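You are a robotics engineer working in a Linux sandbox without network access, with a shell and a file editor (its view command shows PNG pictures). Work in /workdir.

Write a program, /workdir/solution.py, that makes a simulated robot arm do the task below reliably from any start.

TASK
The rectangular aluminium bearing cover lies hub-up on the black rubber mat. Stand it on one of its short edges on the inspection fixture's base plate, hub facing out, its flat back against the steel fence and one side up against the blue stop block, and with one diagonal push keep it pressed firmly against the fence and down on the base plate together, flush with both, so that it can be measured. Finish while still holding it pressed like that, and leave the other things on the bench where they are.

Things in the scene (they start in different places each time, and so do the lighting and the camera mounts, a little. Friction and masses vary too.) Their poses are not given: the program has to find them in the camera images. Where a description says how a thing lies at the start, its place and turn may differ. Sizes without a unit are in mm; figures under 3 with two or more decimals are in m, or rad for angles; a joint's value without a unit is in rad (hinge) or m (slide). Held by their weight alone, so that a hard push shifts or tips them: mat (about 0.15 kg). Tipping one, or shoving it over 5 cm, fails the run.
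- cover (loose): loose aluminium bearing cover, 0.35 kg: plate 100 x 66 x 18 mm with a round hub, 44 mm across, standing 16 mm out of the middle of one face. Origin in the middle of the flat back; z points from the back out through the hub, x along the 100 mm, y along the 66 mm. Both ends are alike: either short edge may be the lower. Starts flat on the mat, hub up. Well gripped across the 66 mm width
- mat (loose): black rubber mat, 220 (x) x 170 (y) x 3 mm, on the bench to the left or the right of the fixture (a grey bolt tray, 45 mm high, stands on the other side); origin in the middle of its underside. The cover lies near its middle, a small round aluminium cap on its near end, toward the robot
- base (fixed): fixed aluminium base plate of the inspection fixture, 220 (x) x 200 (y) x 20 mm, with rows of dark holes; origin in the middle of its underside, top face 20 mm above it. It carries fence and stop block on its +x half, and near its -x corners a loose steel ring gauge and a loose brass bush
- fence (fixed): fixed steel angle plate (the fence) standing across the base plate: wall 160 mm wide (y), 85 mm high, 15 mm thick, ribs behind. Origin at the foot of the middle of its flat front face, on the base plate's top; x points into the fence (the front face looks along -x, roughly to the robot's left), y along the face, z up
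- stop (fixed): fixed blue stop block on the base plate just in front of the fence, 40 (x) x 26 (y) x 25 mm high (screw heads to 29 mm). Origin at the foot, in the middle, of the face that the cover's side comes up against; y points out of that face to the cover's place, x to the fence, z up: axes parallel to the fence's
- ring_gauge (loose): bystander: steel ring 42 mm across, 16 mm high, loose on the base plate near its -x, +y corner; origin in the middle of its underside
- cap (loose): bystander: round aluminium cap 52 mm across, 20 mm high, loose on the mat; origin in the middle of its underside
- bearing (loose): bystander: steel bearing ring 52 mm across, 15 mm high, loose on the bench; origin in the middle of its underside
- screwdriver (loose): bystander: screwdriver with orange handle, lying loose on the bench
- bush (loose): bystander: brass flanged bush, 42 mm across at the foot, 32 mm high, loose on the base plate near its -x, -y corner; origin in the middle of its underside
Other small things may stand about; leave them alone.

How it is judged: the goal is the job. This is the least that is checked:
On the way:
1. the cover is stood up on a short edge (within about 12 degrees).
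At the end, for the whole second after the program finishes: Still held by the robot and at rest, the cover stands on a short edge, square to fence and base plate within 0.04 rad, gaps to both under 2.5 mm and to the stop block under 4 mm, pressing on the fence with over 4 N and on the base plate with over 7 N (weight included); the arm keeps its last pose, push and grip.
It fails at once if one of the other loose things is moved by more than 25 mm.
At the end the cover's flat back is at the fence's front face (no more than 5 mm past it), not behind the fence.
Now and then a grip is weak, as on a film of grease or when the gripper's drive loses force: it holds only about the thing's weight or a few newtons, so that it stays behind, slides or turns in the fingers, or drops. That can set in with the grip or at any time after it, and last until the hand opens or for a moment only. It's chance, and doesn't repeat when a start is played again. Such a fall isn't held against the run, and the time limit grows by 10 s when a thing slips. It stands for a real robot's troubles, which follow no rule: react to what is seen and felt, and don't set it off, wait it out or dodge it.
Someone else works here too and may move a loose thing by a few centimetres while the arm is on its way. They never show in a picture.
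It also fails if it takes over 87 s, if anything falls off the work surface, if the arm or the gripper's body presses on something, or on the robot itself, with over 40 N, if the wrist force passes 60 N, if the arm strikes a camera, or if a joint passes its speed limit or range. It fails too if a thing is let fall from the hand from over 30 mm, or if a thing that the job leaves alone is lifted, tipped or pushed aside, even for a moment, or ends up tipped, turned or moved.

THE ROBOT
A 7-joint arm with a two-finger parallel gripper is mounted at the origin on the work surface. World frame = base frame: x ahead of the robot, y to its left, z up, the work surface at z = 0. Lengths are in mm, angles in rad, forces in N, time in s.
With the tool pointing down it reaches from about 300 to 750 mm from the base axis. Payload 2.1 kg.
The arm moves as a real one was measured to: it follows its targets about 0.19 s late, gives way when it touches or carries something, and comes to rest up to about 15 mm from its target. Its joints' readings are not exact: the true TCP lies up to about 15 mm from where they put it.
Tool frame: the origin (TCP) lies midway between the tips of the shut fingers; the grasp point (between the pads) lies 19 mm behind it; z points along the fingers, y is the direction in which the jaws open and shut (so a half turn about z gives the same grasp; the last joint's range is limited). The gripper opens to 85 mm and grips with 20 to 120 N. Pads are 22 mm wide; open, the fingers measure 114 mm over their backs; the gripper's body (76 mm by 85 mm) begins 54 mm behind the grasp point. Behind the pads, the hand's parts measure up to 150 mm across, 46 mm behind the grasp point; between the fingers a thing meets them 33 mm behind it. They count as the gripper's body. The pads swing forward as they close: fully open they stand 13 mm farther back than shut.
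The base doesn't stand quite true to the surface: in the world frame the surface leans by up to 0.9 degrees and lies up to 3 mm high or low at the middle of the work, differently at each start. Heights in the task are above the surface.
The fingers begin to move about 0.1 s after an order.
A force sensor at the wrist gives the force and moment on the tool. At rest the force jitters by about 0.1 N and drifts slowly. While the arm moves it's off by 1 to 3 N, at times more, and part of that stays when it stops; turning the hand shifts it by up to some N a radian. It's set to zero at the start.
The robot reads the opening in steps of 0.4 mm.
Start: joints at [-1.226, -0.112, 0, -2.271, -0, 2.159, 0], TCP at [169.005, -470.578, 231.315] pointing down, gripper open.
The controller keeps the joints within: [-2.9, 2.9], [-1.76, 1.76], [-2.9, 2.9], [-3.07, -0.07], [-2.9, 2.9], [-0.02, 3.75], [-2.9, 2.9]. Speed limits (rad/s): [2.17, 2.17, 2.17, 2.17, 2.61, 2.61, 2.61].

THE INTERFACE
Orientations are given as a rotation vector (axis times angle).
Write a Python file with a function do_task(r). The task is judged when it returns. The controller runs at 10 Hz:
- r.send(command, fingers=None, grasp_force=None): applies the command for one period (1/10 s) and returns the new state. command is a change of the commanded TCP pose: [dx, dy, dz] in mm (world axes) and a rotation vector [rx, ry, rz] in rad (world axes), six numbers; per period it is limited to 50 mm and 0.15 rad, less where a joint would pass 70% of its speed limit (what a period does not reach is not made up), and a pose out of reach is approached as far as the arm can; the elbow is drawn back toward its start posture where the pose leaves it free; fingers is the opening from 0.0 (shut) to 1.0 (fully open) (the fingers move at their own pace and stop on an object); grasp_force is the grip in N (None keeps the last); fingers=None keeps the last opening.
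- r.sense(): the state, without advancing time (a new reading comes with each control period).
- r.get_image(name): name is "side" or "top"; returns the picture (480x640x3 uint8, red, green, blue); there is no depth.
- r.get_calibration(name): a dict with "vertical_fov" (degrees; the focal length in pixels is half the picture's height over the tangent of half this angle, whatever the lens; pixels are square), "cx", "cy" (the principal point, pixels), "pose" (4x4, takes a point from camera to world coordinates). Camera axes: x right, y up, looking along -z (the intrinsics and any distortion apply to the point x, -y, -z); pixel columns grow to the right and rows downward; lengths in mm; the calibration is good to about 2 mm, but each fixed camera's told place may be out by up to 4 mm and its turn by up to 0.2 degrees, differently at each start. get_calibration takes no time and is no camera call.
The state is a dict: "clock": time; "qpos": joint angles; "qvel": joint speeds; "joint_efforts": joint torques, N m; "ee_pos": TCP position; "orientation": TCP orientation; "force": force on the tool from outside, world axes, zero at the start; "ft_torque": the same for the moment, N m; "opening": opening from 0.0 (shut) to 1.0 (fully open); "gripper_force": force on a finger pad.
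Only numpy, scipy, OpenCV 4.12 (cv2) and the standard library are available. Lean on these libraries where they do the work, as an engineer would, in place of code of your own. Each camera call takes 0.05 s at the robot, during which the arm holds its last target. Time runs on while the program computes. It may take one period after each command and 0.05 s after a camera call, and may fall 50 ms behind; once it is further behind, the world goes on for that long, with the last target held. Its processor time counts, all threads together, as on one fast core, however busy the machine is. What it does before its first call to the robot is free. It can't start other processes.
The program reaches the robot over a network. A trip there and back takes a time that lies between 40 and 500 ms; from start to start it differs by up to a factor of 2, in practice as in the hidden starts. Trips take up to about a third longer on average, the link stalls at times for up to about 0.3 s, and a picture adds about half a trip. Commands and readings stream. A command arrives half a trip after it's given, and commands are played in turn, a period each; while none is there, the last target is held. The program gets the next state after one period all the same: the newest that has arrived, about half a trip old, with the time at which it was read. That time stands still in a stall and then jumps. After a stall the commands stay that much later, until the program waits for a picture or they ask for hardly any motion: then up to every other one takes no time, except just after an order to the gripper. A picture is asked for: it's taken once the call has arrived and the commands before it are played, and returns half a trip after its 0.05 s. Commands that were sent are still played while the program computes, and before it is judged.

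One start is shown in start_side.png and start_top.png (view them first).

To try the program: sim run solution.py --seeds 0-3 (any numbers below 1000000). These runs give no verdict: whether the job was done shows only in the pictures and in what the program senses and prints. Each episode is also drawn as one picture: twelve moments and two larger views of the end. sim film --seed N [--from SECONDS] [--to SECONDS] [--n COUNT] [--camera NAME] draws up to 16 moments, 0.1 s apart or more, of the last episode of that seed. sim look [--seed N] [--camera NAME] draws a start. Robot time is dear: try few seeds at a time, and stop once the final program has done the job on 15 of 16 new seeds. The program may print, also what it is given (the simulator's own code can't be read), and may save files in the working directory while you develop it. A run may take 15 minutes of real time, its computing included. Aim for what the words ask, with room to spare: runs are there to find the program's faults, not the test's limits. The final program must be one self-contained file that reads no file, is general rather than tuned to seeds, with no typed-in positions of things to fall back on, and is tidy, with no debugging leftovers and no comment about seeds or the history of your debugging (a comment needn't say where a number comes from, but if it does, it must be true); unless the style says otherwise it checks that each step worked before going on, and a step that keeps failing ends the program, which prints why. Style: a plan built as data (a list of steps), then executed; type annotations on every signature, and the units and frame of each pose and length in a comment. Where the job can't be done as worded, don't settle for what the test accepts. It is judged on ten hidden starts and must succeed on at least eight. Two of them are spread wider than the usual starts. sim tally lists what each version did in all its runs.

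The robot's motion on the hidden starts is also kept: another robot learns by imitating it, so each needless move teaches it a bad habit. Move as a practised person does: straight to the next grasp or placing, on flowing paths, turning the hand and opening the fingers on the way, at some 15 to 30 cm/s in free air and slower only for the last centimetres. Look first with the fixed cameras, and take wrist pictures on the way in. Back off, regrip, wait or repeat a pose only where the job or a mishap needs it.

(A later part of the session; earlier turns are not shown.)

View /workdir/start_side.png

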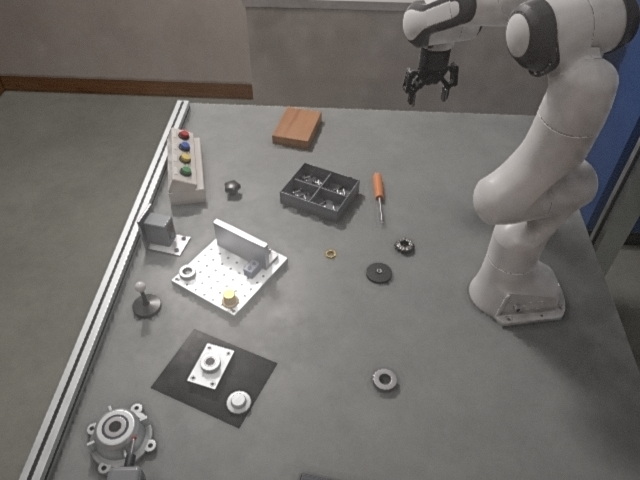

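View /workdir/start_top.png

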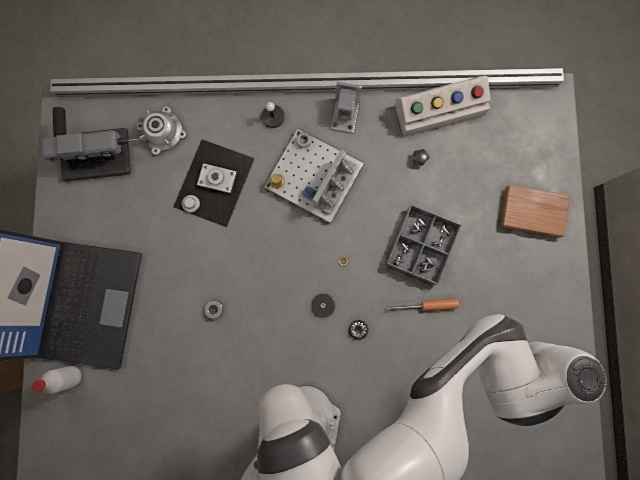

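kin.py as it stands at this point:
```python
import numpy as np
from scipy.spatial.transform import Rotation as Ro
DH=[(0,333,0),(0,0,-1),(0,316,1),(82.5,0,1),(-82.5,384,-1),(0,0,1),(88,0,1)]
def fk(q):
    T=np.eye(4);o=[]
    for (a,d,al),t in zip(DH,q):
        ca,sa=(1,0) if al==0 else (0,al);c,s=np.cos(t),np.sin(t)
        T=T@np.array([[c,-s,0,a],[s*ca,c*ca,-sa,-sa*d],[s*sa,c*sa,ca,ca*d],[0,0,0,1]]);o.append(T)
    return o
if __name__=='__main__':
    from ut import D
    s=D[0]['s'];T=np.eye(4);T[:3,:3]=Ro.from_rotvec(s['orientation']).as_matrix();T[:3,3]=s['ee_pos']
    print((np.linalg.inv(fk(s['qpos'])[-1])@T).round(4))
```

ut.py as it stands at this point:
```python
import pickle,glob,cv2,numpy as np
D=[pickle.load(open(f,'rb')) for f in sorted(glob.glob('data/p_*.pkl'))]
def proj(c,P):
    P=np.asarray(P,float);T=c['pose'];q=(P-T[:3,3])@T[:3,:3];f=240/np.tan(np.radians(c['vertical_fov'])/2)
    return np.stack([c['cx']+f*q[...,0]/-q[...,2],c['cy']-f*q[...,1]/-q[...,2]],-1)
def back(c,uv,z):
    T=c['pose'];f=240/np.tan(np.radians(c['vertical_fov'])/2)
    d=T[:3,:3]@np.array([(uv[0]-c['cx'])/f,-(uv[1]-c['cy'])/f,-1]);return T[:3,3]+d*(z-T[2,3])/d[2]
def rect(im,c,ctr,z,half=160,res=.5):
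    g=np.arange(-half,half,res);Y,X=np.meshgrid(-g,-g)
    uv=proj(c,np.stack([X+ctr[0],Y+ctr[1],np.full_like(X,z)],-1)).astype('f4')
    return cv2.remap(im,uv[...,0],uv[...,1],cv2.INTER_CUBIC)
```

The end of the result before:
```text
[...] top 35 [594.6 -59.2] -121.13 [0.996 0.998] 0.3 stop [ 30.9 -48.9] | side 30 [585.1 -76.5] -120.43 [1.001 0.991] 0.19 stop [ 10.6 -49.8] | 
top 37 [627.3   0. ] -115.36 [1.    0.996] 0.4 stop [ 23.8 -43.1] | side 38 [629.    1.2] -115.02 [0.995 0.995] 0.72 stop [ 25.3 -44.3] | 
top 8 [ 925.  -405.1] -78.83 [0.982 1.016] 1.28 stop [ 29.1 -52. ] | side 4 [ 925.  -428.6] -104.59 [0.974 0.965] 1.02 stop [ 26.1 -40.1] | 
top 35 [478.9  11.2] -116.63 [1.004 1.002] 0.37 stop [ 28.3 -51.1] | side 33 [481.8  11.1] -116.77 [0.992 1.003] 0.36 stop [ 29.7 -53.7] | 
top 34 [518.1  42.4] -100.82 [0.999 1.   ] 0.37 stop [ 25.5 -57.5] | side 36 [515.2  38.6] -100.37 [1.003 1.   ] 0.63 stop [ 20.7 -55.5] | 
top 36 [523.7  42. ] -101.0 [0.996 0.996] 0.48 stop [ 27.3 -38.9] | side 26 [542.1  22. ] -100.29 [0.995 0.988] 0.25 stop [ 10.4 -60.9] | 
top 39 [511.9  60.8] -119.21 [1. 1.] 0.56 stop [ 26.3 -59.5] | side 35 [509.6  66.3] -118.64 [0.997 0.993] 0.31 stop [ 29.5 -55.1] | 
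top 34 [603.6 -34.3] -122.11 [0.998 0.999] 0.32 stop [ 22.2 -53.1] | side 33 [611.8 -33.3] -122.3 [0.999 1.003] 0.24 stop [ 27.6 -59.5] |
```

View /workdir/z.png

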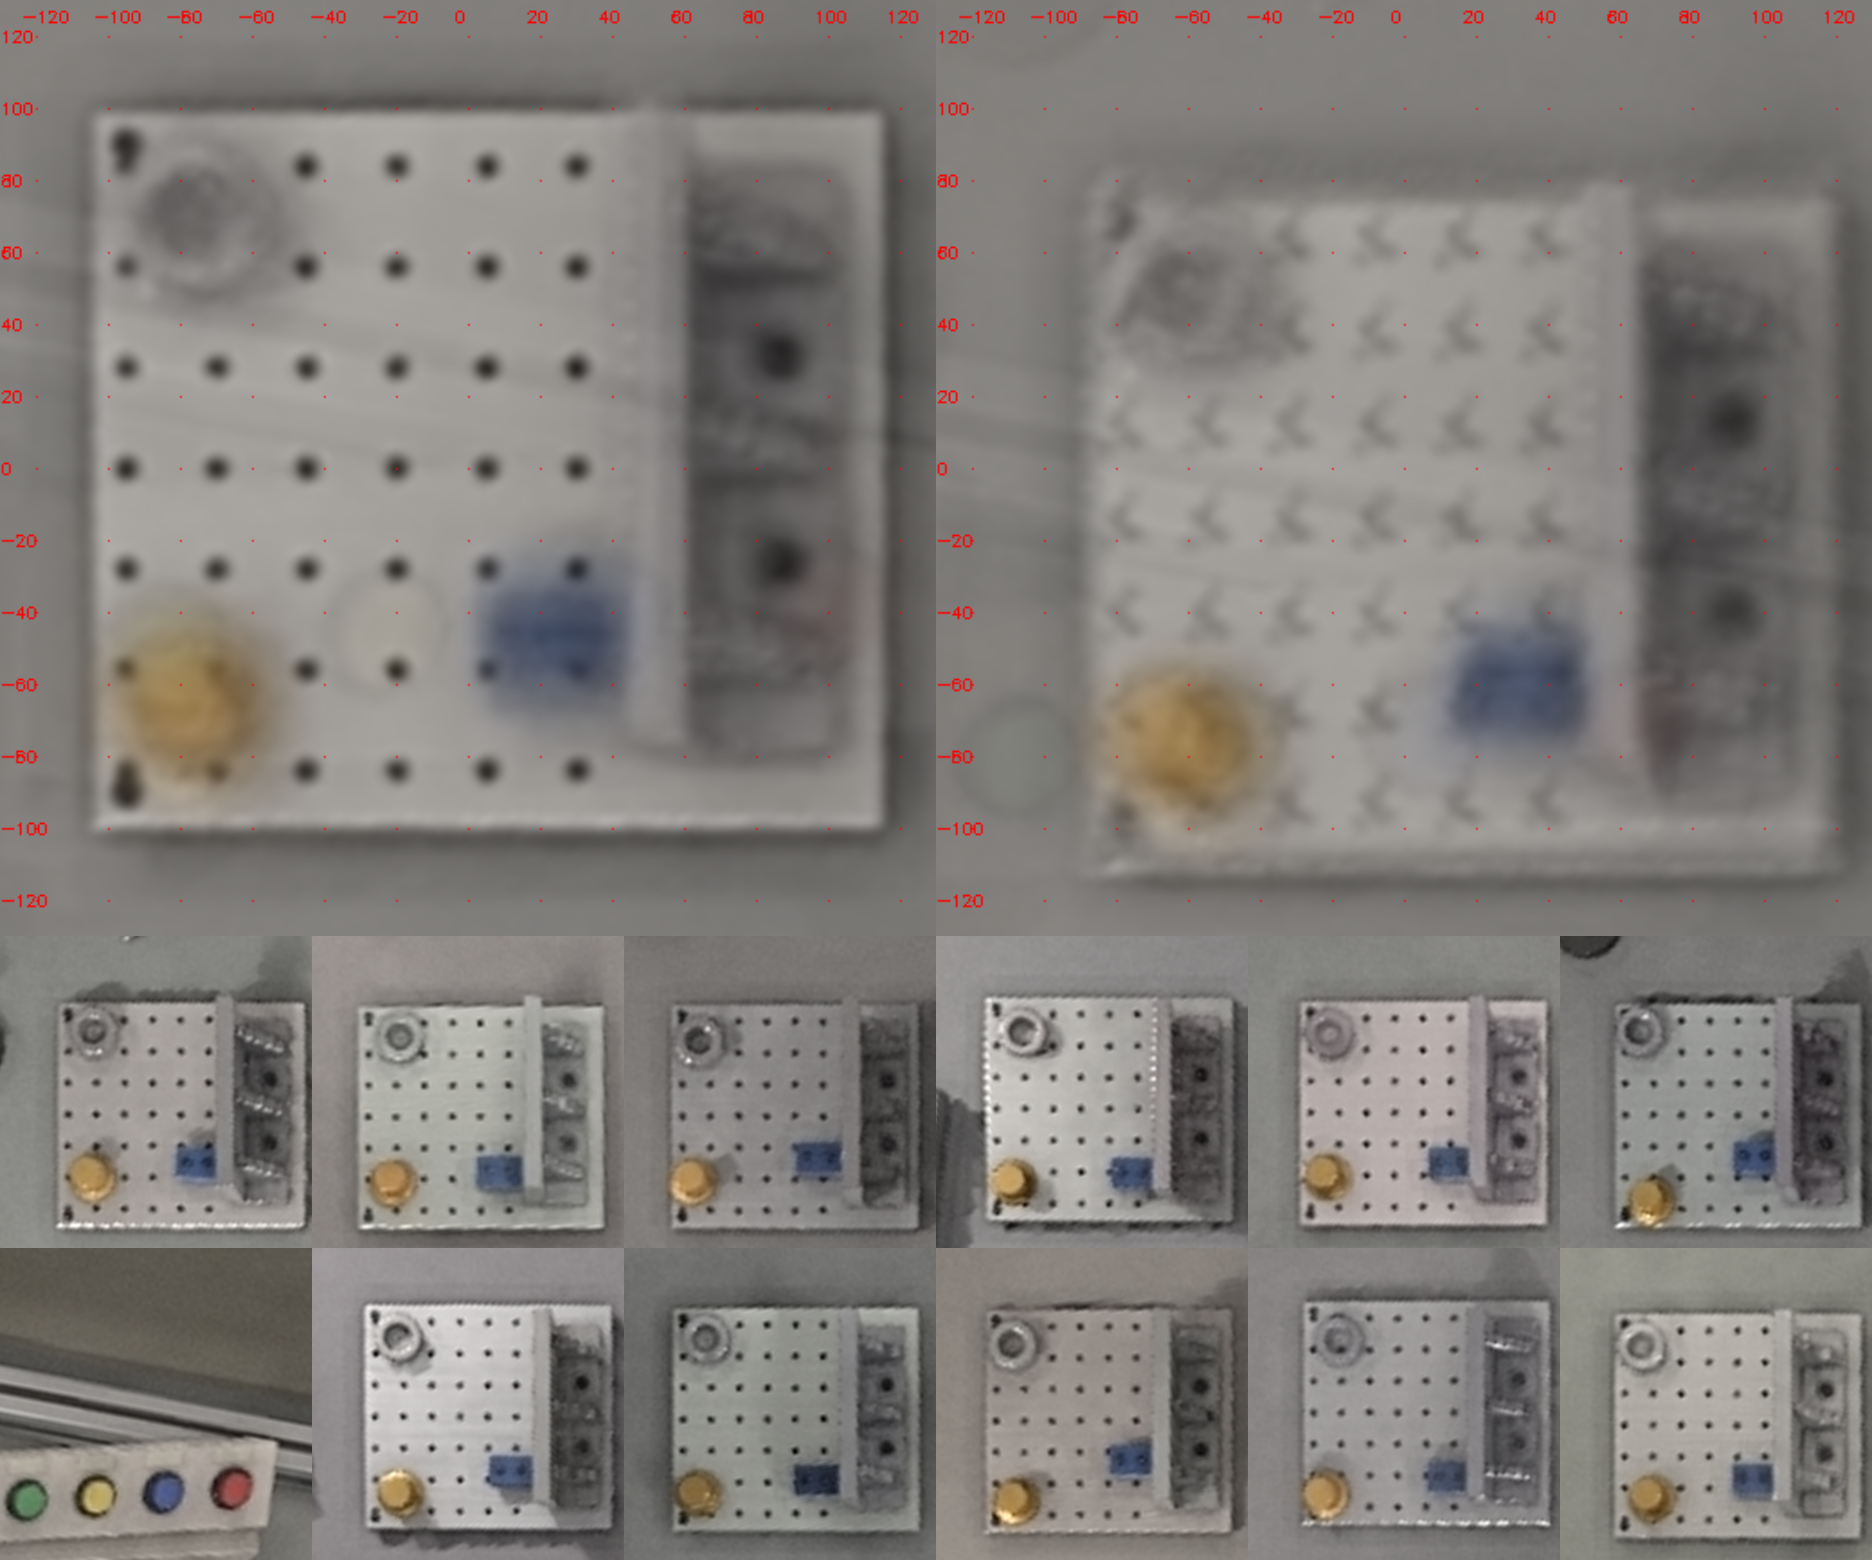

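```bash
cd /workdir; cat > feas.py <<'E'
from kin import *
Q0=np.array([-1.226,-.112,0,-2.271,0,2.159,0]);LO=np.array([-2.9,-1.76,-2.9,-3.07,-2.9,-.02,-2.9]);HI=np.array([2.9,1.76,2.9,-.07,2.9,3.75,2.9])
def tcp(q):
    o=fk(q);p=o[-1][:3,3]+280.4*o[-1][:3,2]
    J=np.array([np.r_[np.cross(T[:3,2],p-T[:3,3])/1000,T[:3,2]] for T in o]).T
    return p,o[-1][:3,:3],J
def ik(q,p,R,n=3):
    for _ in range(n):
        a,B,J=tcp(q);e=np.r_[(p-a)/1000,Ro.from_matrix(R@B.T).as_rotvec()]
        Ji=J.T@np.linalg.inv(J@J.T+1e-4*np.eye(6));q=np.clip(q+Ji@e+.05*(np.eye(7)-Ji@J)@(Q0-q),LO,HI)
    return q,np.linalg.norm(e)
def ori(h,t): return (Ro.from_euler('z',h)*Ro.from_euler('y',t)*Ro.from_euler('x',np.pi)).as_matrix() # lean toward heading h
def go(q,p0,h0,t0,p1,h1,t1):
    w=9;e=0;L=np.zeros(7)
    for s in np.linspace(0,1,25):
        qn,ee=ik(q,p0+(p1-p0)*s,ori(h0+(h1-h0)*s,t0+(t1-t0)*s));L+=abs(qn-q);q=qn;w=min(w,np.minimum(q-LO,HI-q).min());e=max(e,ee)
    return q,w,e,L
p0,R0,_=tcp(Q0);h0=np.arctan2(R0[1,0],R0[0,0]);print(np.degrees(h0))
np.set_printoptions(precision=2,suppress=True,linewidth=200)
r=np.radians
for al in(40,):
 print('place')
 for p in([680,-50,90],[600,-150,90],[480,30,90]):
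  for yaw in(-85,-130):
   for fl in(0,1):
    p=np.array(p,float);q,w,e,L=go(Q0,p0,h0,0,p,r(yaw+180*fl),r(90-al)*(1 if fl else -1));print(p,yaw,fl,q,round(w,2),round(e,3),np.linalg.svd(tcp(q)[2])[1][-1].round(3))
 print('pick')
 for p in([600,330,20],[450,330,20],[640,-280,20],[380,-380,20],[420,-250,20]):
  for h in(0,-30,-60,-90,-135,-180,-210):
    p=np.array(p,float);q,w,e,L=go(Q0,p0,h0,0,p,r(h),r(al));print(p,h,q,round(w,2),round(e,3),np.linalg.svd(tcp(q)[2])[1][-1].round(3))
E
python3 feas.py
```

```text
-70.24462568303893
place
[680. -50.  90.] -85 0 [-0.02  0.75  0.29 -1.58 -1.13  1.84  2.3 ] 0.41 0.0 0.156
[680. -50.  90.] -85 1 [-0.03  0.75  0.31 -1.58 -1.14  1.83 -0.84] 0.8 0.0 0.156
[680. -50.  90.] -130 0 [ 0.21  1.76 -0.17 -0.07 -0.48  0.85  2.18] 0.0 0.065 0.055
[680. -50.  90.] -130 1 [ 0.22  1.18 -0.13 -0.74 -0.42  1.26 -0.74] 0.0 0.109 0.04
[ 600. -150.   90.] -85 0 [-0.34  0.54  0.43 -1.98 -1.29  1.98  2.39] 0.4 0.0 0.192
[ 600. -150.   90.] -85 1 [-0.29  0.53  0.37 -1.98 -1.27  2.   -0.75] 0.8 0.0 0.194
[ 600. -150.   90.] -130 0 [-0.03  0.91  0.08 -1.23 -0.67  1.47  2.48] 0.4 0.0 0.108
[ 600. -150.   90.] -130 1 [-0.12  0.93  0.22 -1.22 -0.76  1.43 -0.62] 0.8 0.0 0.108
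[480.  30.  90.] -85 0 [-1.41 -1.11  1.86 -2.29  0.33  2.28  1.69] 0.12 0.0 0.199
[480.  30.  90.] -85 1 [-0.18  0.42  0.64 -2.21 -1.08  1.81 -0.49] 0.68 0.0 0.181
[480.  30.  90.] -130 0 [-1.86 -1.29  1.86 -1.7   0.51  1.51  2.04] 0.23 0.0 0.161
[480.  30.  90.] -130 1 [-0.1   0.7   0.49 -1.69 -0.65  1.44 -0.24] 0.72 0.0 0.157
pick
[600. 330.  20.] 0 [ 0.35  1.58  0.28 -0.11 -0.01  1.05  0.47] 0.04 0.206 0.049
[600. 330.  20.] -30 [ 0.14  1.33  0.45 -0.65  0.09  1.48  0.87] 0.43 0.002 0.026
[600. 330.  20.] -60 [-0.1   0.95  0.5  -1.47  0.31  2.13  1.1 ] 0.51 0.0 0.131
[600. 330.  20.] -90 [-0.17  0.78  0.58 -1.87  0.64  2.65  1.24] 0.48 0.0 0.161
[600. 330.  20.] -135 [ 0.24  0.67  0.33 -1.85  2.23  3.12  0.57] 0.39 0.046 0.081
[600. 330.  20.] -180 [ 1.18  0.93 -0.57 -1.59  2.77  3.41  1.26] 0.02 0.034 0.122
[600. 330.  20.] -210 [ 0.82  1.15  0.03 -1.02  2.26  3.75  1.87] 0.0 0.408 0.055
[450. 330.  20.] 0 [ 0.09  0.96  0.53 -1.41 -0.08  1.67  0.59] 0.39 0.0 0.123
[450. 330.  20.] -30 [-0.1   0.8   0.58 -1.76  0.16  2.02  0.84] 0.38 0.0 0.159
[450. 330.  20.] -60 [-0.23  0.64  0.64 -2.11  0.5   2.44  0.96] 0.35 0.0 0.177
[450. 330.  20.] -90 [-0.29  0.56  0.79 -2.33  1.12  2.85  0.86] 0.29 0.0 0.135
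[450. 330.  20.] -135 [ 0.33  0.4   0.27 -2.27  2.9   2.93  0.  ] 0.0 0.021 0.132
[450. 330.  20.] -180 [ 1.74  0.86 -0.86 -2.04  2.9   3.3   1.38] 0.0 1.084 0.161
[450. 330.  20.] -210 [-1.64 -1.01  2.48 -1.6   2.9   3.75  1.81] 0.0 0.086 0.138
[ 640. -280.   20.] 0 [-0.2   1.76 -0.3  -0.07 -0.01  0.44 -0.56] 0.0 0.093 0.056
[ 640. -280.   20.] -30 [-0.54  0.78  0.12 -1.46 -0.05  1.54  0.15] 0.0 0.429 0.132
[ 640. -280.   20.] -60 [-0.59  1.58  0.25 -0.13  0.08  1.09  0.58] 0.0 0.116 0.048
[ 640. -280.   20.] -90 [-0.74  1.24  0.25 -0.78  0.32  1.59  0.89] 0.52 0.0 0.045
[ 640. -280.   20.] -135 [-0.86  0.78  0.31 -1.71  0.76  2.42  1.11] 0.8 0.0 0.159
[ 640. -280.   20.] -180 [-0.87  0.74  0.56 -1.86  1.75  3.15  0.83] 0.6 0.001 0.05
[ 640. -280.   20.] -210 [-0.01  0.74 -0.32 -1.74  2.62  3.16  0.87] 0.28 0.006 0.107
[ 380. -380.   20.] 0 [-0.72  0.77  0.14 -1.59 -0.47  1.72 -0.36] 0.8 0.0 0.149
[ 380. -380.   20.] -30 [-0.81  0.88  0.13 -1.38 -0.21  1.56 -0.1 ] 0.8 0.0 0.122
[ 380. -380.   20.] -60 [-0.95  0.88  0.13 -1.38  0.04  1.58  0.2 ] 0.8 0.0 0.122
[ 380. -380.   20.] -90 [-1.08  0.77  0.14 -1.61  0.29  1.77  0.47] 0.8 0.0 0.149
[ 380. -380.   20.] -135 [-1.19  0.53  0.16 -2.08  0.78  2.23  0.7 ] 0.8 0.0 0.198
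[ 380. -380.   20.] -180 [-1.16  0.37  0.25 -2.38  1.66  2.68  0.64] 0.68 0.0 0.145
[ 380. -380.   20.] -210 [-0.88  0.34  0.09 -2.37  2.58  2.85  0.31] 0.32 0.0 0.13
[ 420. -250.   20.] 0 [-0.62  0.71  0.25 -1.72 -0.4   1.72 -0.17] 0.8 0.0 0.161
[ 420. -250.   20.] -30 [-0.72  0.76  0.23 -1.62 -0.14  1.66  0.09] 0.8 0.0 0.149
[ 420. -250.   20.] -60 [-0.86  0.71  0.22 -1.72  0.11  1.77  0.34] 0.8 0.0 0.16
[ 420. -250.   20.] -90 [-0.98  0.59  0.22 -1.96  0.4   1.99  0.54] 0.8 0.0 0.184
[ 420. -250.   20.] -135 [-1.07  0.38  0.28 -2.36  1.02  2.42  0.66] 0.71 0.0 0.205
[ 420. -250.   20.] -180 [-0.93  0.27  0.31 -2.53  2.15  2.75  0.4 ] 0.5 0.0 0.122
[ 420. -250.   20.] -210 [-0.54  0.25  0.   -2.52  2.9   2.82  0.02] 0.0 0.222 0.146
```

```bash
cd /workdir; cat > p1.py <<'E'
from __future__ import annotations

from dataclasses import dataclass, field
from typing import Any, Callable

import cv2
import numpy as np
from scipy import ndimage
from scipy.optimize import least_squares, minimize
from scipy.spatial import cKDTree
from scipy.spatial.transform import Rotation

cv2.setNumThreads(1)

Array = np.ndarray
EX, EY, EZ = np.eye(3)

# Cover, in its own frame (mm): origin mid-back, x along the length, z out through the hub.
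HALF_LENGTH, HALF_WIDTH, THICKNESS = 50.0, 33.0, 18.0
HUB_TOP, HUB_RADIUS, BORE_RADIUS = 34.0, 22.0, 11.0
BOLT_HOLES = np.array([(x, y, THICKNESS) for x in (-40.0, 40.0) for y in (-23.0, 23.0)])
MAT_THICKNESS = 3.0

# Fixture, in the plate frame (mm): origin in the middle of the base plate's top, x to the fence.
PLATE_HEIGHT = 20.0
PLATE_HOLES = np.array([(-100.0 + 25 * i, -84.0 + 28 * j, 0.0) for i in range(6) for j in range(7)])
STOP_SIZE = np.array([40.0, 26.0, 25.0])
STOP_TO_FENCE = 24.0  # from the stop's middle to the fence's face, along x
FENCE_HEIGHT = 85.0


class Failure(Exception):
    """A step did not work; the message says why."""


# ---------------------------------------------------------------- geometry

def pose(position: Any = (0, 0, 0), rotvec: Any = (0, 0, 0)) -> Array:
    """4x4 pose from a position (mm) and a rotation vector (rad), both in the parent frame."""
    out = np.eye(4)
    out[:3, :3] = cv2.Rodrigues(np.array(rotvec, float))[0]
    out[:3, 3] = position
    return out


def apply(frame: Array, points: Any) -> Array:
    """Points (mm) from `frame` into its parent frame."""
    return np.asarray(points, float) @ frame[:3, :3].T + frame[:3, 3]


def difference(goal: Array, start: Array) -> Array:
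    """World shift (mm) and world rotation vector (rad) that take `start` to `goal`."""
    turn = Rotation.from_matrix(goal[:3, :3] @ start[:3, :3].T).as_rotvec()
    return np.r_[goal[:3, 3] - start[:3, 3], turn]


def moved(start: Array, change: Array) -> Array:
    """`start` shifted (mm) and, if six numbers are given, turned (rad) along world axes."""
    out = start.copy()
    out[:3, 3] += change[:3]
    if len(change) == 6:
        out[:3, :3] = pose(rotvec=change[3:])[:3, :3] @ start[:3, :3]
    return out


def box(low: Any, high: Any) -> Array:
    """The eight corners (mm) of an axis-aligned box, in the frame of its bounds."""
    return np.array(np.meshgrid(*zip(low, high)), float).reshape(3, -1).T


def circle(radius: float, z: float, count: int = 16) -> Array:
    """Points (mm) of a circle about the local z axis."""
    angle = np.arange(count) * 2 * np.pi / count
    return np.c_[radius * np.cos(angle), radius * np.sin(angle), np.full(count, z)]


# ---------------------------------------------------------------- cameras

@dataclass
class Camera:
    focal: float  # px
    centre: Array  # px
    pose: Array  # camera in the world frame, mm

    @staticmethod
    def told(calibration: dict) -> Camera:
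        focal = 240 / np.tan(np.radians(calibration["vertical_fov"]) / 2)
        centre = np.array([calibration["cx"], calibration["cy"]])
        return Camera(focal, centre, np.array(calibration["pose"], float))

    def project(self, points: Array) -> Array:
        """Pixels of world points (mm)."""
        local = (points - self.pose[:3, 3]) @ self.pose[:3, :3]
        return self.centre + self.focal * local[..., :2] * (1, -1) / -local[..., 2:]

    def hit(self, pixels: Array, plane: Array) -> Array:
        """Where the pixels' rays meet the xy plane of the world pose `plane`: x, y in it (mm)."""
        flat = (np.atleast_2d(pixels) - self.centre) * (1, -1) / self.focal
        local = np.linalg.inv(plane) @ self.pose
        rays = np.c_[flat, -np.ones(len(flat))] @ local[:3, :3].T
        return local[:2, 3] - rays[:, :2] * local[2, 3] / rays[:, 2:]


@dataclass
class View:
    camera: Camera
    rgb: Array
    hidden: Array = field(default_factory=lambda: np.zeros((480, 640), np.float32))

    def __post_init__(self) -> None:
        self.grey = cv2.cvtColor(self.rgb, cv2.COLOR_RGB2GRAY).astype(np.float32)
        self.log = np.log(self.grey + 20)


def blur(image: Array, sigma: float) -> Array:
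    return cv2.GaussianBlur(image, (0, 0), sigma)


def sample(image: Array, pixels: Array) -> Array:
    """Interpolated values of a one-channel picture at an array of pixels."""
    grid = pixels.reshape(-1, pixels.shape[-2], 2).astype(np.float32)
    values = cv2.remap(image, grid, None, cv2.INTER_LINEAR, borderMode=cv2.BORDER_REPLICATE)
    return values.reshape(pixels.shape[:-1])


def silhouette(camera: Camera, solids: list[Array], corner: Any = (0, 0),
               size: Any = (640, 480), fine: int = 1) -> Array:
    """Coverage (0..1) of a picture window by convex solids, given by their world points (mm)."""
    mask = np.zeros((size[1] * fine, size[0] * fine), np.uint8)
    for solid in solids:
        pixels = (camera.project(solid) - corner + 0.5) * fine - 0.5
        cv2.fillConvexPoly(mask, cv2.convexHull(np.round(pixels * 16).astype(np.int32)), 255, shift=4)
    return cv2.resize(mask, tuple(map(int, size)), interpolation=cv2.INTER_AREA) / np.float32(255)


def dark_spots(view: View, sigma: float, depth: float) -> Array:
    """Sub-pixel places of round dark spots, about `sigma` px in radius."""
    response = blur(view.log, 2.5 * sigma) - blur(view.log, sigma)
    size = 2 * round(2.5 * sigma) + 1
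    enclosed = cv2.morphologyEx(blur(view.log, 0.6), cv2.MORPH_BLACKHAT, np.ones((size, size)))
    peak = (response == cv2.dilate(response, np.ones((5, 5)))) & (response > depth)
    rows, cols = np.nonzero((peak & (enclosed > 2.5 * depth))[1:-1, 1:-1])
    rows, cols = rows + 1, cols + 1
    spots = np.c_[cols, rows].astype(float)
    for axis, (du, dv) in enumerate(((1, 0), (0, 1))):
        before, after = response[rows - dv, cols - du], response[rows + dv, cols + du]
        spots[:, axis] += 0.5 * (before - after) / (before + after - 2 * response[rows, cols] - 1e-9)
    return spots


# ---------------------------------------------------------------- finding the fixture

def blueness(view: View) -> Array:
    rgb = view.rgb.astype(np.float32) + 10
    return blur(np.log(rgb[..., 2] / rgb[..., 0]), 0.6)


def match_holes(view: View, spots: Array, guesses: Array, shifts: Array) -> tuple[float, Array]:
    """Best fit of the hole pattern near level guesses (world x, y in mm, yaw): score and pose."""
    tree = cKDTree(view.camera.hit(spots, pose((0, 0, PLATE_HEIGHT))))
    best = (0.0, np.eye(4))
    for x, y, yaw in guesses:
        plate = pose((x, y, PLATE_HEIGHT), yaw * EZ)
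        holes = apply(plate, PLATE_HOLES + shifts[:, None])[..., :2]
        scores = np.exp(-tree.query(holes, distance_upper_bound=8)[0] ** 2 / 18).sum(1)
        if scores.max() > best[0]:
            best = (scores.max(), plate @ pose(shifts[scores.argmax()]))
    return best


def shift_grid(reach: float, step: float) -> Array:
    """Shifts (mm) on a square grid in the local xy plane."""
    line = np.arange(-reach, reach + step / 2, step)
    return np.array(np.meshgrid(line, line, [0.0])).reshape(3, -1).T


def find_plate(top: View, side: View) -> Array:
    """World pose of the plate frame (mm). Also trims both cameras' poses to agree on it."""
    spots = [dark_spots(view, 0.8, 0.035) for view in (top, side)]
    blue = blueness(top)
    _, _, stats, blobs = cv2.connectedComponentsWithStats((blue > np.median(blue) + 0.2).astype(np.uint8))
    blobs = blobs[(stats[:, 4] > 40) & (stats[:, 4] < 400)]
    blobs = [b for b in blobs if (np.linalg.norm(spots[0] - b, axis=1) < 55).sum() > 20]
    score, plate = 0.0, np.eye(4)
    for blob in blobs:
        stop = top.camera.hit(blob, pose((0, 0, PLATE_HEIGHT + STOP_SIZE[2])))[0]
        guesses = np.array([(*apply(pose((*stop, 0), yaw * EZ), (-21, 50, 0))[:2], yaw)
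                            for yaw in np.radians(np.arange(-165, -30, 3))])
        score, plate = max((score, plate), match_holes(top, spots[0], guesses, shift_grid(20, 4)),
                           key=lambda found: found[0])
    if score < 14:
        raise Failure("the fixture's hole pattern was not found")

    pairs = []
    for view, found, reach in zip((top, side), spots, (4, 24)):
        yaw = np.arctan2(plate[1, 0], plate[0, 0])
        turns = np.radians((-2, -1, 0, 1, 2) if view is top else (0,))
        guesses = np.array([(*plate[:2, 3], yaw + turn) for turn in turns])
        plate = match_holes(view, found, guesses, shift_grid(reach, 2))[1]
        gap, nearest = cKDTree(found).query(view.camera.project(apply(plate, PLATE_HOLES)))
        pairs.append((PLATE_HOLES[gap < 1.6], found[nearest[gap < 1.6]]))

    # Unknowns: the plate's pose and each camera's error, in mm and rad, scaled by their spread.
    spread = np.array([50, 50, 3, 0.008, 0.008, 0.1] + [2.5, 2.5, 2.5, 0.002, 0.002, 0.002] * 2)

    def misfit(scaled: Array) -> Array:
        change = (scaled * spread).reshape(3, 6)
        errors = [scaled]
        for view, error, (holes, pixels) in zip((top, side), change[1:], pairs):
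            camera = Camera(view.camera.focal, view.camera.centre, moved(view.camera.pose, error))
            miss = (camera.project(apply(moved(plate, change[0]), holes)) - pixels).ravel() / 0.2
            errors.append(miss / (1 + miss ** 2 / 4) ** 0.4)
        return np.concatenate(errors)

    change = (least_squares(misfit, np.zeros(18), max_nfev=25).x * spread).reshape(3, 6)
    for view, error in zip((top, side), change[1:]):
        view.camera.pose = moved(view.camera.pose, error)
    return moved(plate, change[0])


def find_corner(top: View, plate: Array) -> Array:
    """World pose (mm) of the point where plate, fence and stop meet, with the fence's axes."""
    blue = blueness(top)
    block = box(-STOP_SIZE * (0.5, 0.5, 0), STOP_SIZE * (0.5, 0.5, 1))
    centre = np.array([21.0, -50.0, 0.0])
    for _ in range(2):
        middle = top.camera.project(apply(plate, centre + STOP_SIZE * (0, 0, 0.5)))
        corner = np.round(middle).astype(int) - 24
        window = blue[corner[1]:corner[1] + 48, corner[0]:corner[0] + 48]
        level = (np.median(window) + np.percentile(window, 97)) / 2
        labels, _ = ndimage.label(window > level)
        blob = ndimage.binary_fill_holes(labels == np.bincount(labels[labels > 0]).argmax())
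        model = silhouette(top.camera, [apply(plate, block + centre)], corner, (48, 48), 4)
        seen, expected = (top.camera.hit(corner + ndimage.center_of_mass(mask.T), plate @ pose(STOP_SIZE * EZ))[0]
                          for mask in (blob, model))
        centre[:2] += seen - expected
    if not 0.5 < blob.sum() / model.sum() < 1.7:
        raise Failure("the stop block was not found")
    return plate @ pose(centre + (STOP_TO_FENCE, STOP_SIZE[1] / 2, 0))


# ---------------------------------------------------------------- finding the cover

def cover_marks() -> dict[str, tuple[Array, Array]]:
    """Pairs of points (cover frame, mm) between which the brightness steps, by kind of mark."""
    rim = [((x, s * HALF_WIDTH, THICKNESS), s * EY) for s in (-1, 1) for x in np.linspace(-44, 44, 9)]
    rim += [((s * HALF_LENGTH, y, THICKNESS), s * EX) for s in (-1, 1) for y in np.linspace(-27, 27, 6)]
    edge, outward = map(np.array, zip(*rim))
    around = np.tile(circle(7.5, 0, 6), (4, 1))
    holes = np.repeat(BOLT_HOLES, 6, axis=0)
    return {"rim": (edge - 2 * outward, edge + 2 * outward),
            "bolts": (holes + around, holes + around / 5),
            "bore": (circle(BORE_RADIUS + 3, HUB_TOP, 12), circle(BORE_RADIUS - 3, HUB_TOP, 12))}


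MARKS = cover_marks()


def cover_score(views: list[View], covers: Array, sigma: float) -> Array:
    """How well each world pose of the cover (n x 4 x 4, mm) fits the pictures, up to 1."""
    total, weight = np.zeros(len(covers)), np.zeros(len(covers))
    for view in views:
        image = view.smooth(sigma)
        sight = view.camera.pose[:3, 3] - covers[:, :3, 3]
        facing = (sight * covers[:, :3, 2]).sum(1) > 0.25 * np.linalg.norm(sight, axis=1)
        for kind, marks in MARKS.items():
            bright, dark = (view.camera.project(m @ covers[:, :3, :3].transpose(0, 2, 1) + covers[:, None, :3, 3])
                            for m in marks)
            step = sample(image, bright) - sample(image, dark)
            seen = (1 - sample(view.hidden, dark)) * facing[:, None]
            total += (seen * np.tanh(step / 0.5)).sum(1)
            weight += seen.sum(1)
    return total / (weight + 10)
E
python3 - <<'E'
import re
s=open('p1.py').read()
s=s.replace("""        self.log = np.log(self.grey + 20)
""","""        self.log = np.log(self.grey + 20)
        self.smooth = cache(partial(blur, self.log))
""").replace("from typing","from functools import cache, partial\nfrom typing")
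s+='''

def refine_cover(views: list[View], cover: Array, spread: Array) -> tuple[float, Array]:
    """Climb to the best nearby world pose; `spread` is the first step along the cover's own axes
    (mm, rad), zero where it is held."""
    steps = np.diag(spread)[spread > 0]
    best = cover_score(views, cover[None], 0.6)[0]
    for scale in (1.0, 0.5, 0.25, 0.1):
        tries = np.array([pose(step[:3], step[3:]) for step in scale * np.r_[steps, -steps]])
        for _ in range(6):
            scores = cover_score(views, cover @ tries, 0.6)
            if scores.max() <= best:
                break
            best, cover = scores.max(), cover @ tries[scores.argmax()]
    return best, cover


def find_lying_cover(views: list[View], bench: Array) -> tuple[float, Array]:
    """Score and world pose (mm) of the cover lying hub-up anywhere on the plane `bench`."""
    turns = np.array([pose(rotvec=yaw * EZ) for yaw in np.radians(np.arange(0, 180, 5))])
    found = [(0.0, bench)]
    for view in views:
        bores = view.camera.hit(dark_spots(view, 2.2, 0.08), bench @ pose(HUB_TOP * EZ))
        places = [bench @ pose((*bore, 0)) for bore in bores]
        places = [p for p in places if 250 < np.hypot(*p[:2, 3]) < 850 and p[0, 3] > 100]
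        if places:
            covers = (np.array(places)[:, None] @ turns).reshape(-1, 4, 4)
            cover = covers[cover_score([view], covers, 0.9).argmax()]
            found.append(refine_cover(views, cover, np.array([2, 2, 2, 0, 0, 0.04])))
    return max(found, key=lambda item: item[0])
'''
open('p1.py','w').write(s)
E
cat > t1.py <<'E'
from p1 import *
from ut import D
import time
np.set_printoptions(precision=3,suppress=True,linewidth=200)
A=[[],[],[],[],[],[]]
def rect(v,T,z,h):
    g=np.arange(-h,h,h/240);X,Y=np.meshgrid(g,-g);uv=v.camera.project(apply(T,np.dstack([X,Y,X*0+z]))).astype('f4')
    return cv2.remap(v.rgb,uv,None,cv2.INTER_CUBIC)
for d in D:
    t=time.process_time()
    V=[View(Camera.told(d['c'+n]),d[n]) for n in('top','side')]
    P=find_plate(*V);C=find_corner(V[0],P);t1=time.process_time()
    B=P@pose((0,0,-17));s,cv=find_lying_cover(V,B);t2=time.process_time()
    print(P[:3,3].round(1),P[:2,2],(np.linalg.inv(P)@C)[:2,3].round(1),'cover',round(s,2),cv[:3,3].round(1),(np.linalg.inv(B)@cv)[2,3].round(1),np.degrees(np.arctan2(cv[1,0],cv[0,0])).round(),round(t1-t,2),round(t2-t1,2))
    Cc=C.copy();Cc=P@pose(((np.linalg.inv(P)@C)[0,3],0,0))
    for a,x in zip(A,(rect(V[0],cv,18,60),rect(V[1],cv,18,60),rect(V[0],cv,34,60),rect(V[0],Cc,85,120),rect(V[1],Cc,85,120),rect(V[0],C,25,60))):a.append(x)
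def grid(i,h):
    i=i.astype('u1').copy()
    for k in range(0,480,40):
        cv2.putText(i,str(int((k-240)*h/240)),(k-8,12),0,.3,(255,0,0));i[k,::40]=(255,0,0)
    i[240,::4]=i[::4,240]=(255,0,0)
    return i
g=[grid(np.mean(a,0),h) for a,h in zip(A,(60,60,60,120,120,60))]
cv2.imwrite('z.png',np.vstack([np.hstack(g[:3]),np.hstack(g[3:]),np.hstack([grid(a,120)[:,200:320] for a in A[3]])])[...,::-1])
E
python3 t1.py
```

View /workdir/z.png

```text
[644.7 -33.5  20.2] [ 0.003 -0.008] [ 40.  -33.1] cover 0.66 [ 445.9 -286.5    1.6] -0.3 -86.0 0.16 0.09
[610.8 -13.7  17. ] [ 0.013 -0.001] [ 42.2 -39.9] cover 0.67 [ 509.2 -259.6    1. ] -0.0 -72.0 0.15 0.09
[ 597.5 -110.7   19.7] [-0.003 -0.01 ] [ 45.6 -27.3] cover 0.61 [ 416.2 -350.9   -0.9] -0.5 -41.0 0.15 0.09
[518.1  17.6  21.1] [-0.009  0.001] [ 44.9 -45.3] cover 0.66 [ 319.2 -331.3    1.6] -1.0 -70.0 0.16 0.09
[593.5 -62.7  18.6] [ 0.008 -0.003] [ 48.4 -33.7] cover 0.66 [ 542.6 -412.2    2.5] 1.5 -95.0 0.15 0.08
[626.   -4.2  19.6] [ 0.005 -0.009] [ 40.7 -28.2] cover 0.78 [573.8 334.    7.6] 1.7 16.0 0.14 0.08
[509.3  -6.6  21.4] [ 0.006 -0.001] [ 36.6 -49.6] cover 0.77 [654.  215.4   3.3] -0.5 57.0 0.15 0.07
[477.4   6.9  21.2] [-0.007 -0.009] [ 45.5 -37.4] cover 0.61 [ 545.8 -387.1    0.7] -0.5 53.0 0.15 0.09
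[515.2  36.2  20.6] [ 0.006 -0.001] [ 43.6 -43.1] cover 0.81 [551.7 296.5   2.9] -0.6 -87.0 0.15 0.07
[521.   38.9  17. ] [ 0.011 -0.002] [ 45.3 -24.5] cover 0.74 [539.3 333.2  -0.4] -0.8 -90.0 0.15 0.08
[508.   58.4  19.6] [ 0.009 -0.007] [ 43.7 -45.7] cover 0.61 [ 658.8 -186.9   -1.7] -1.3 27.0 0.14 0.07
[605.5 -37.9  19.6] [-0.003  0.001] [ 40. -38.] cover 0.75 [393.9 256.2   1.1] -0.8 -107.0 0.15 0.08
```

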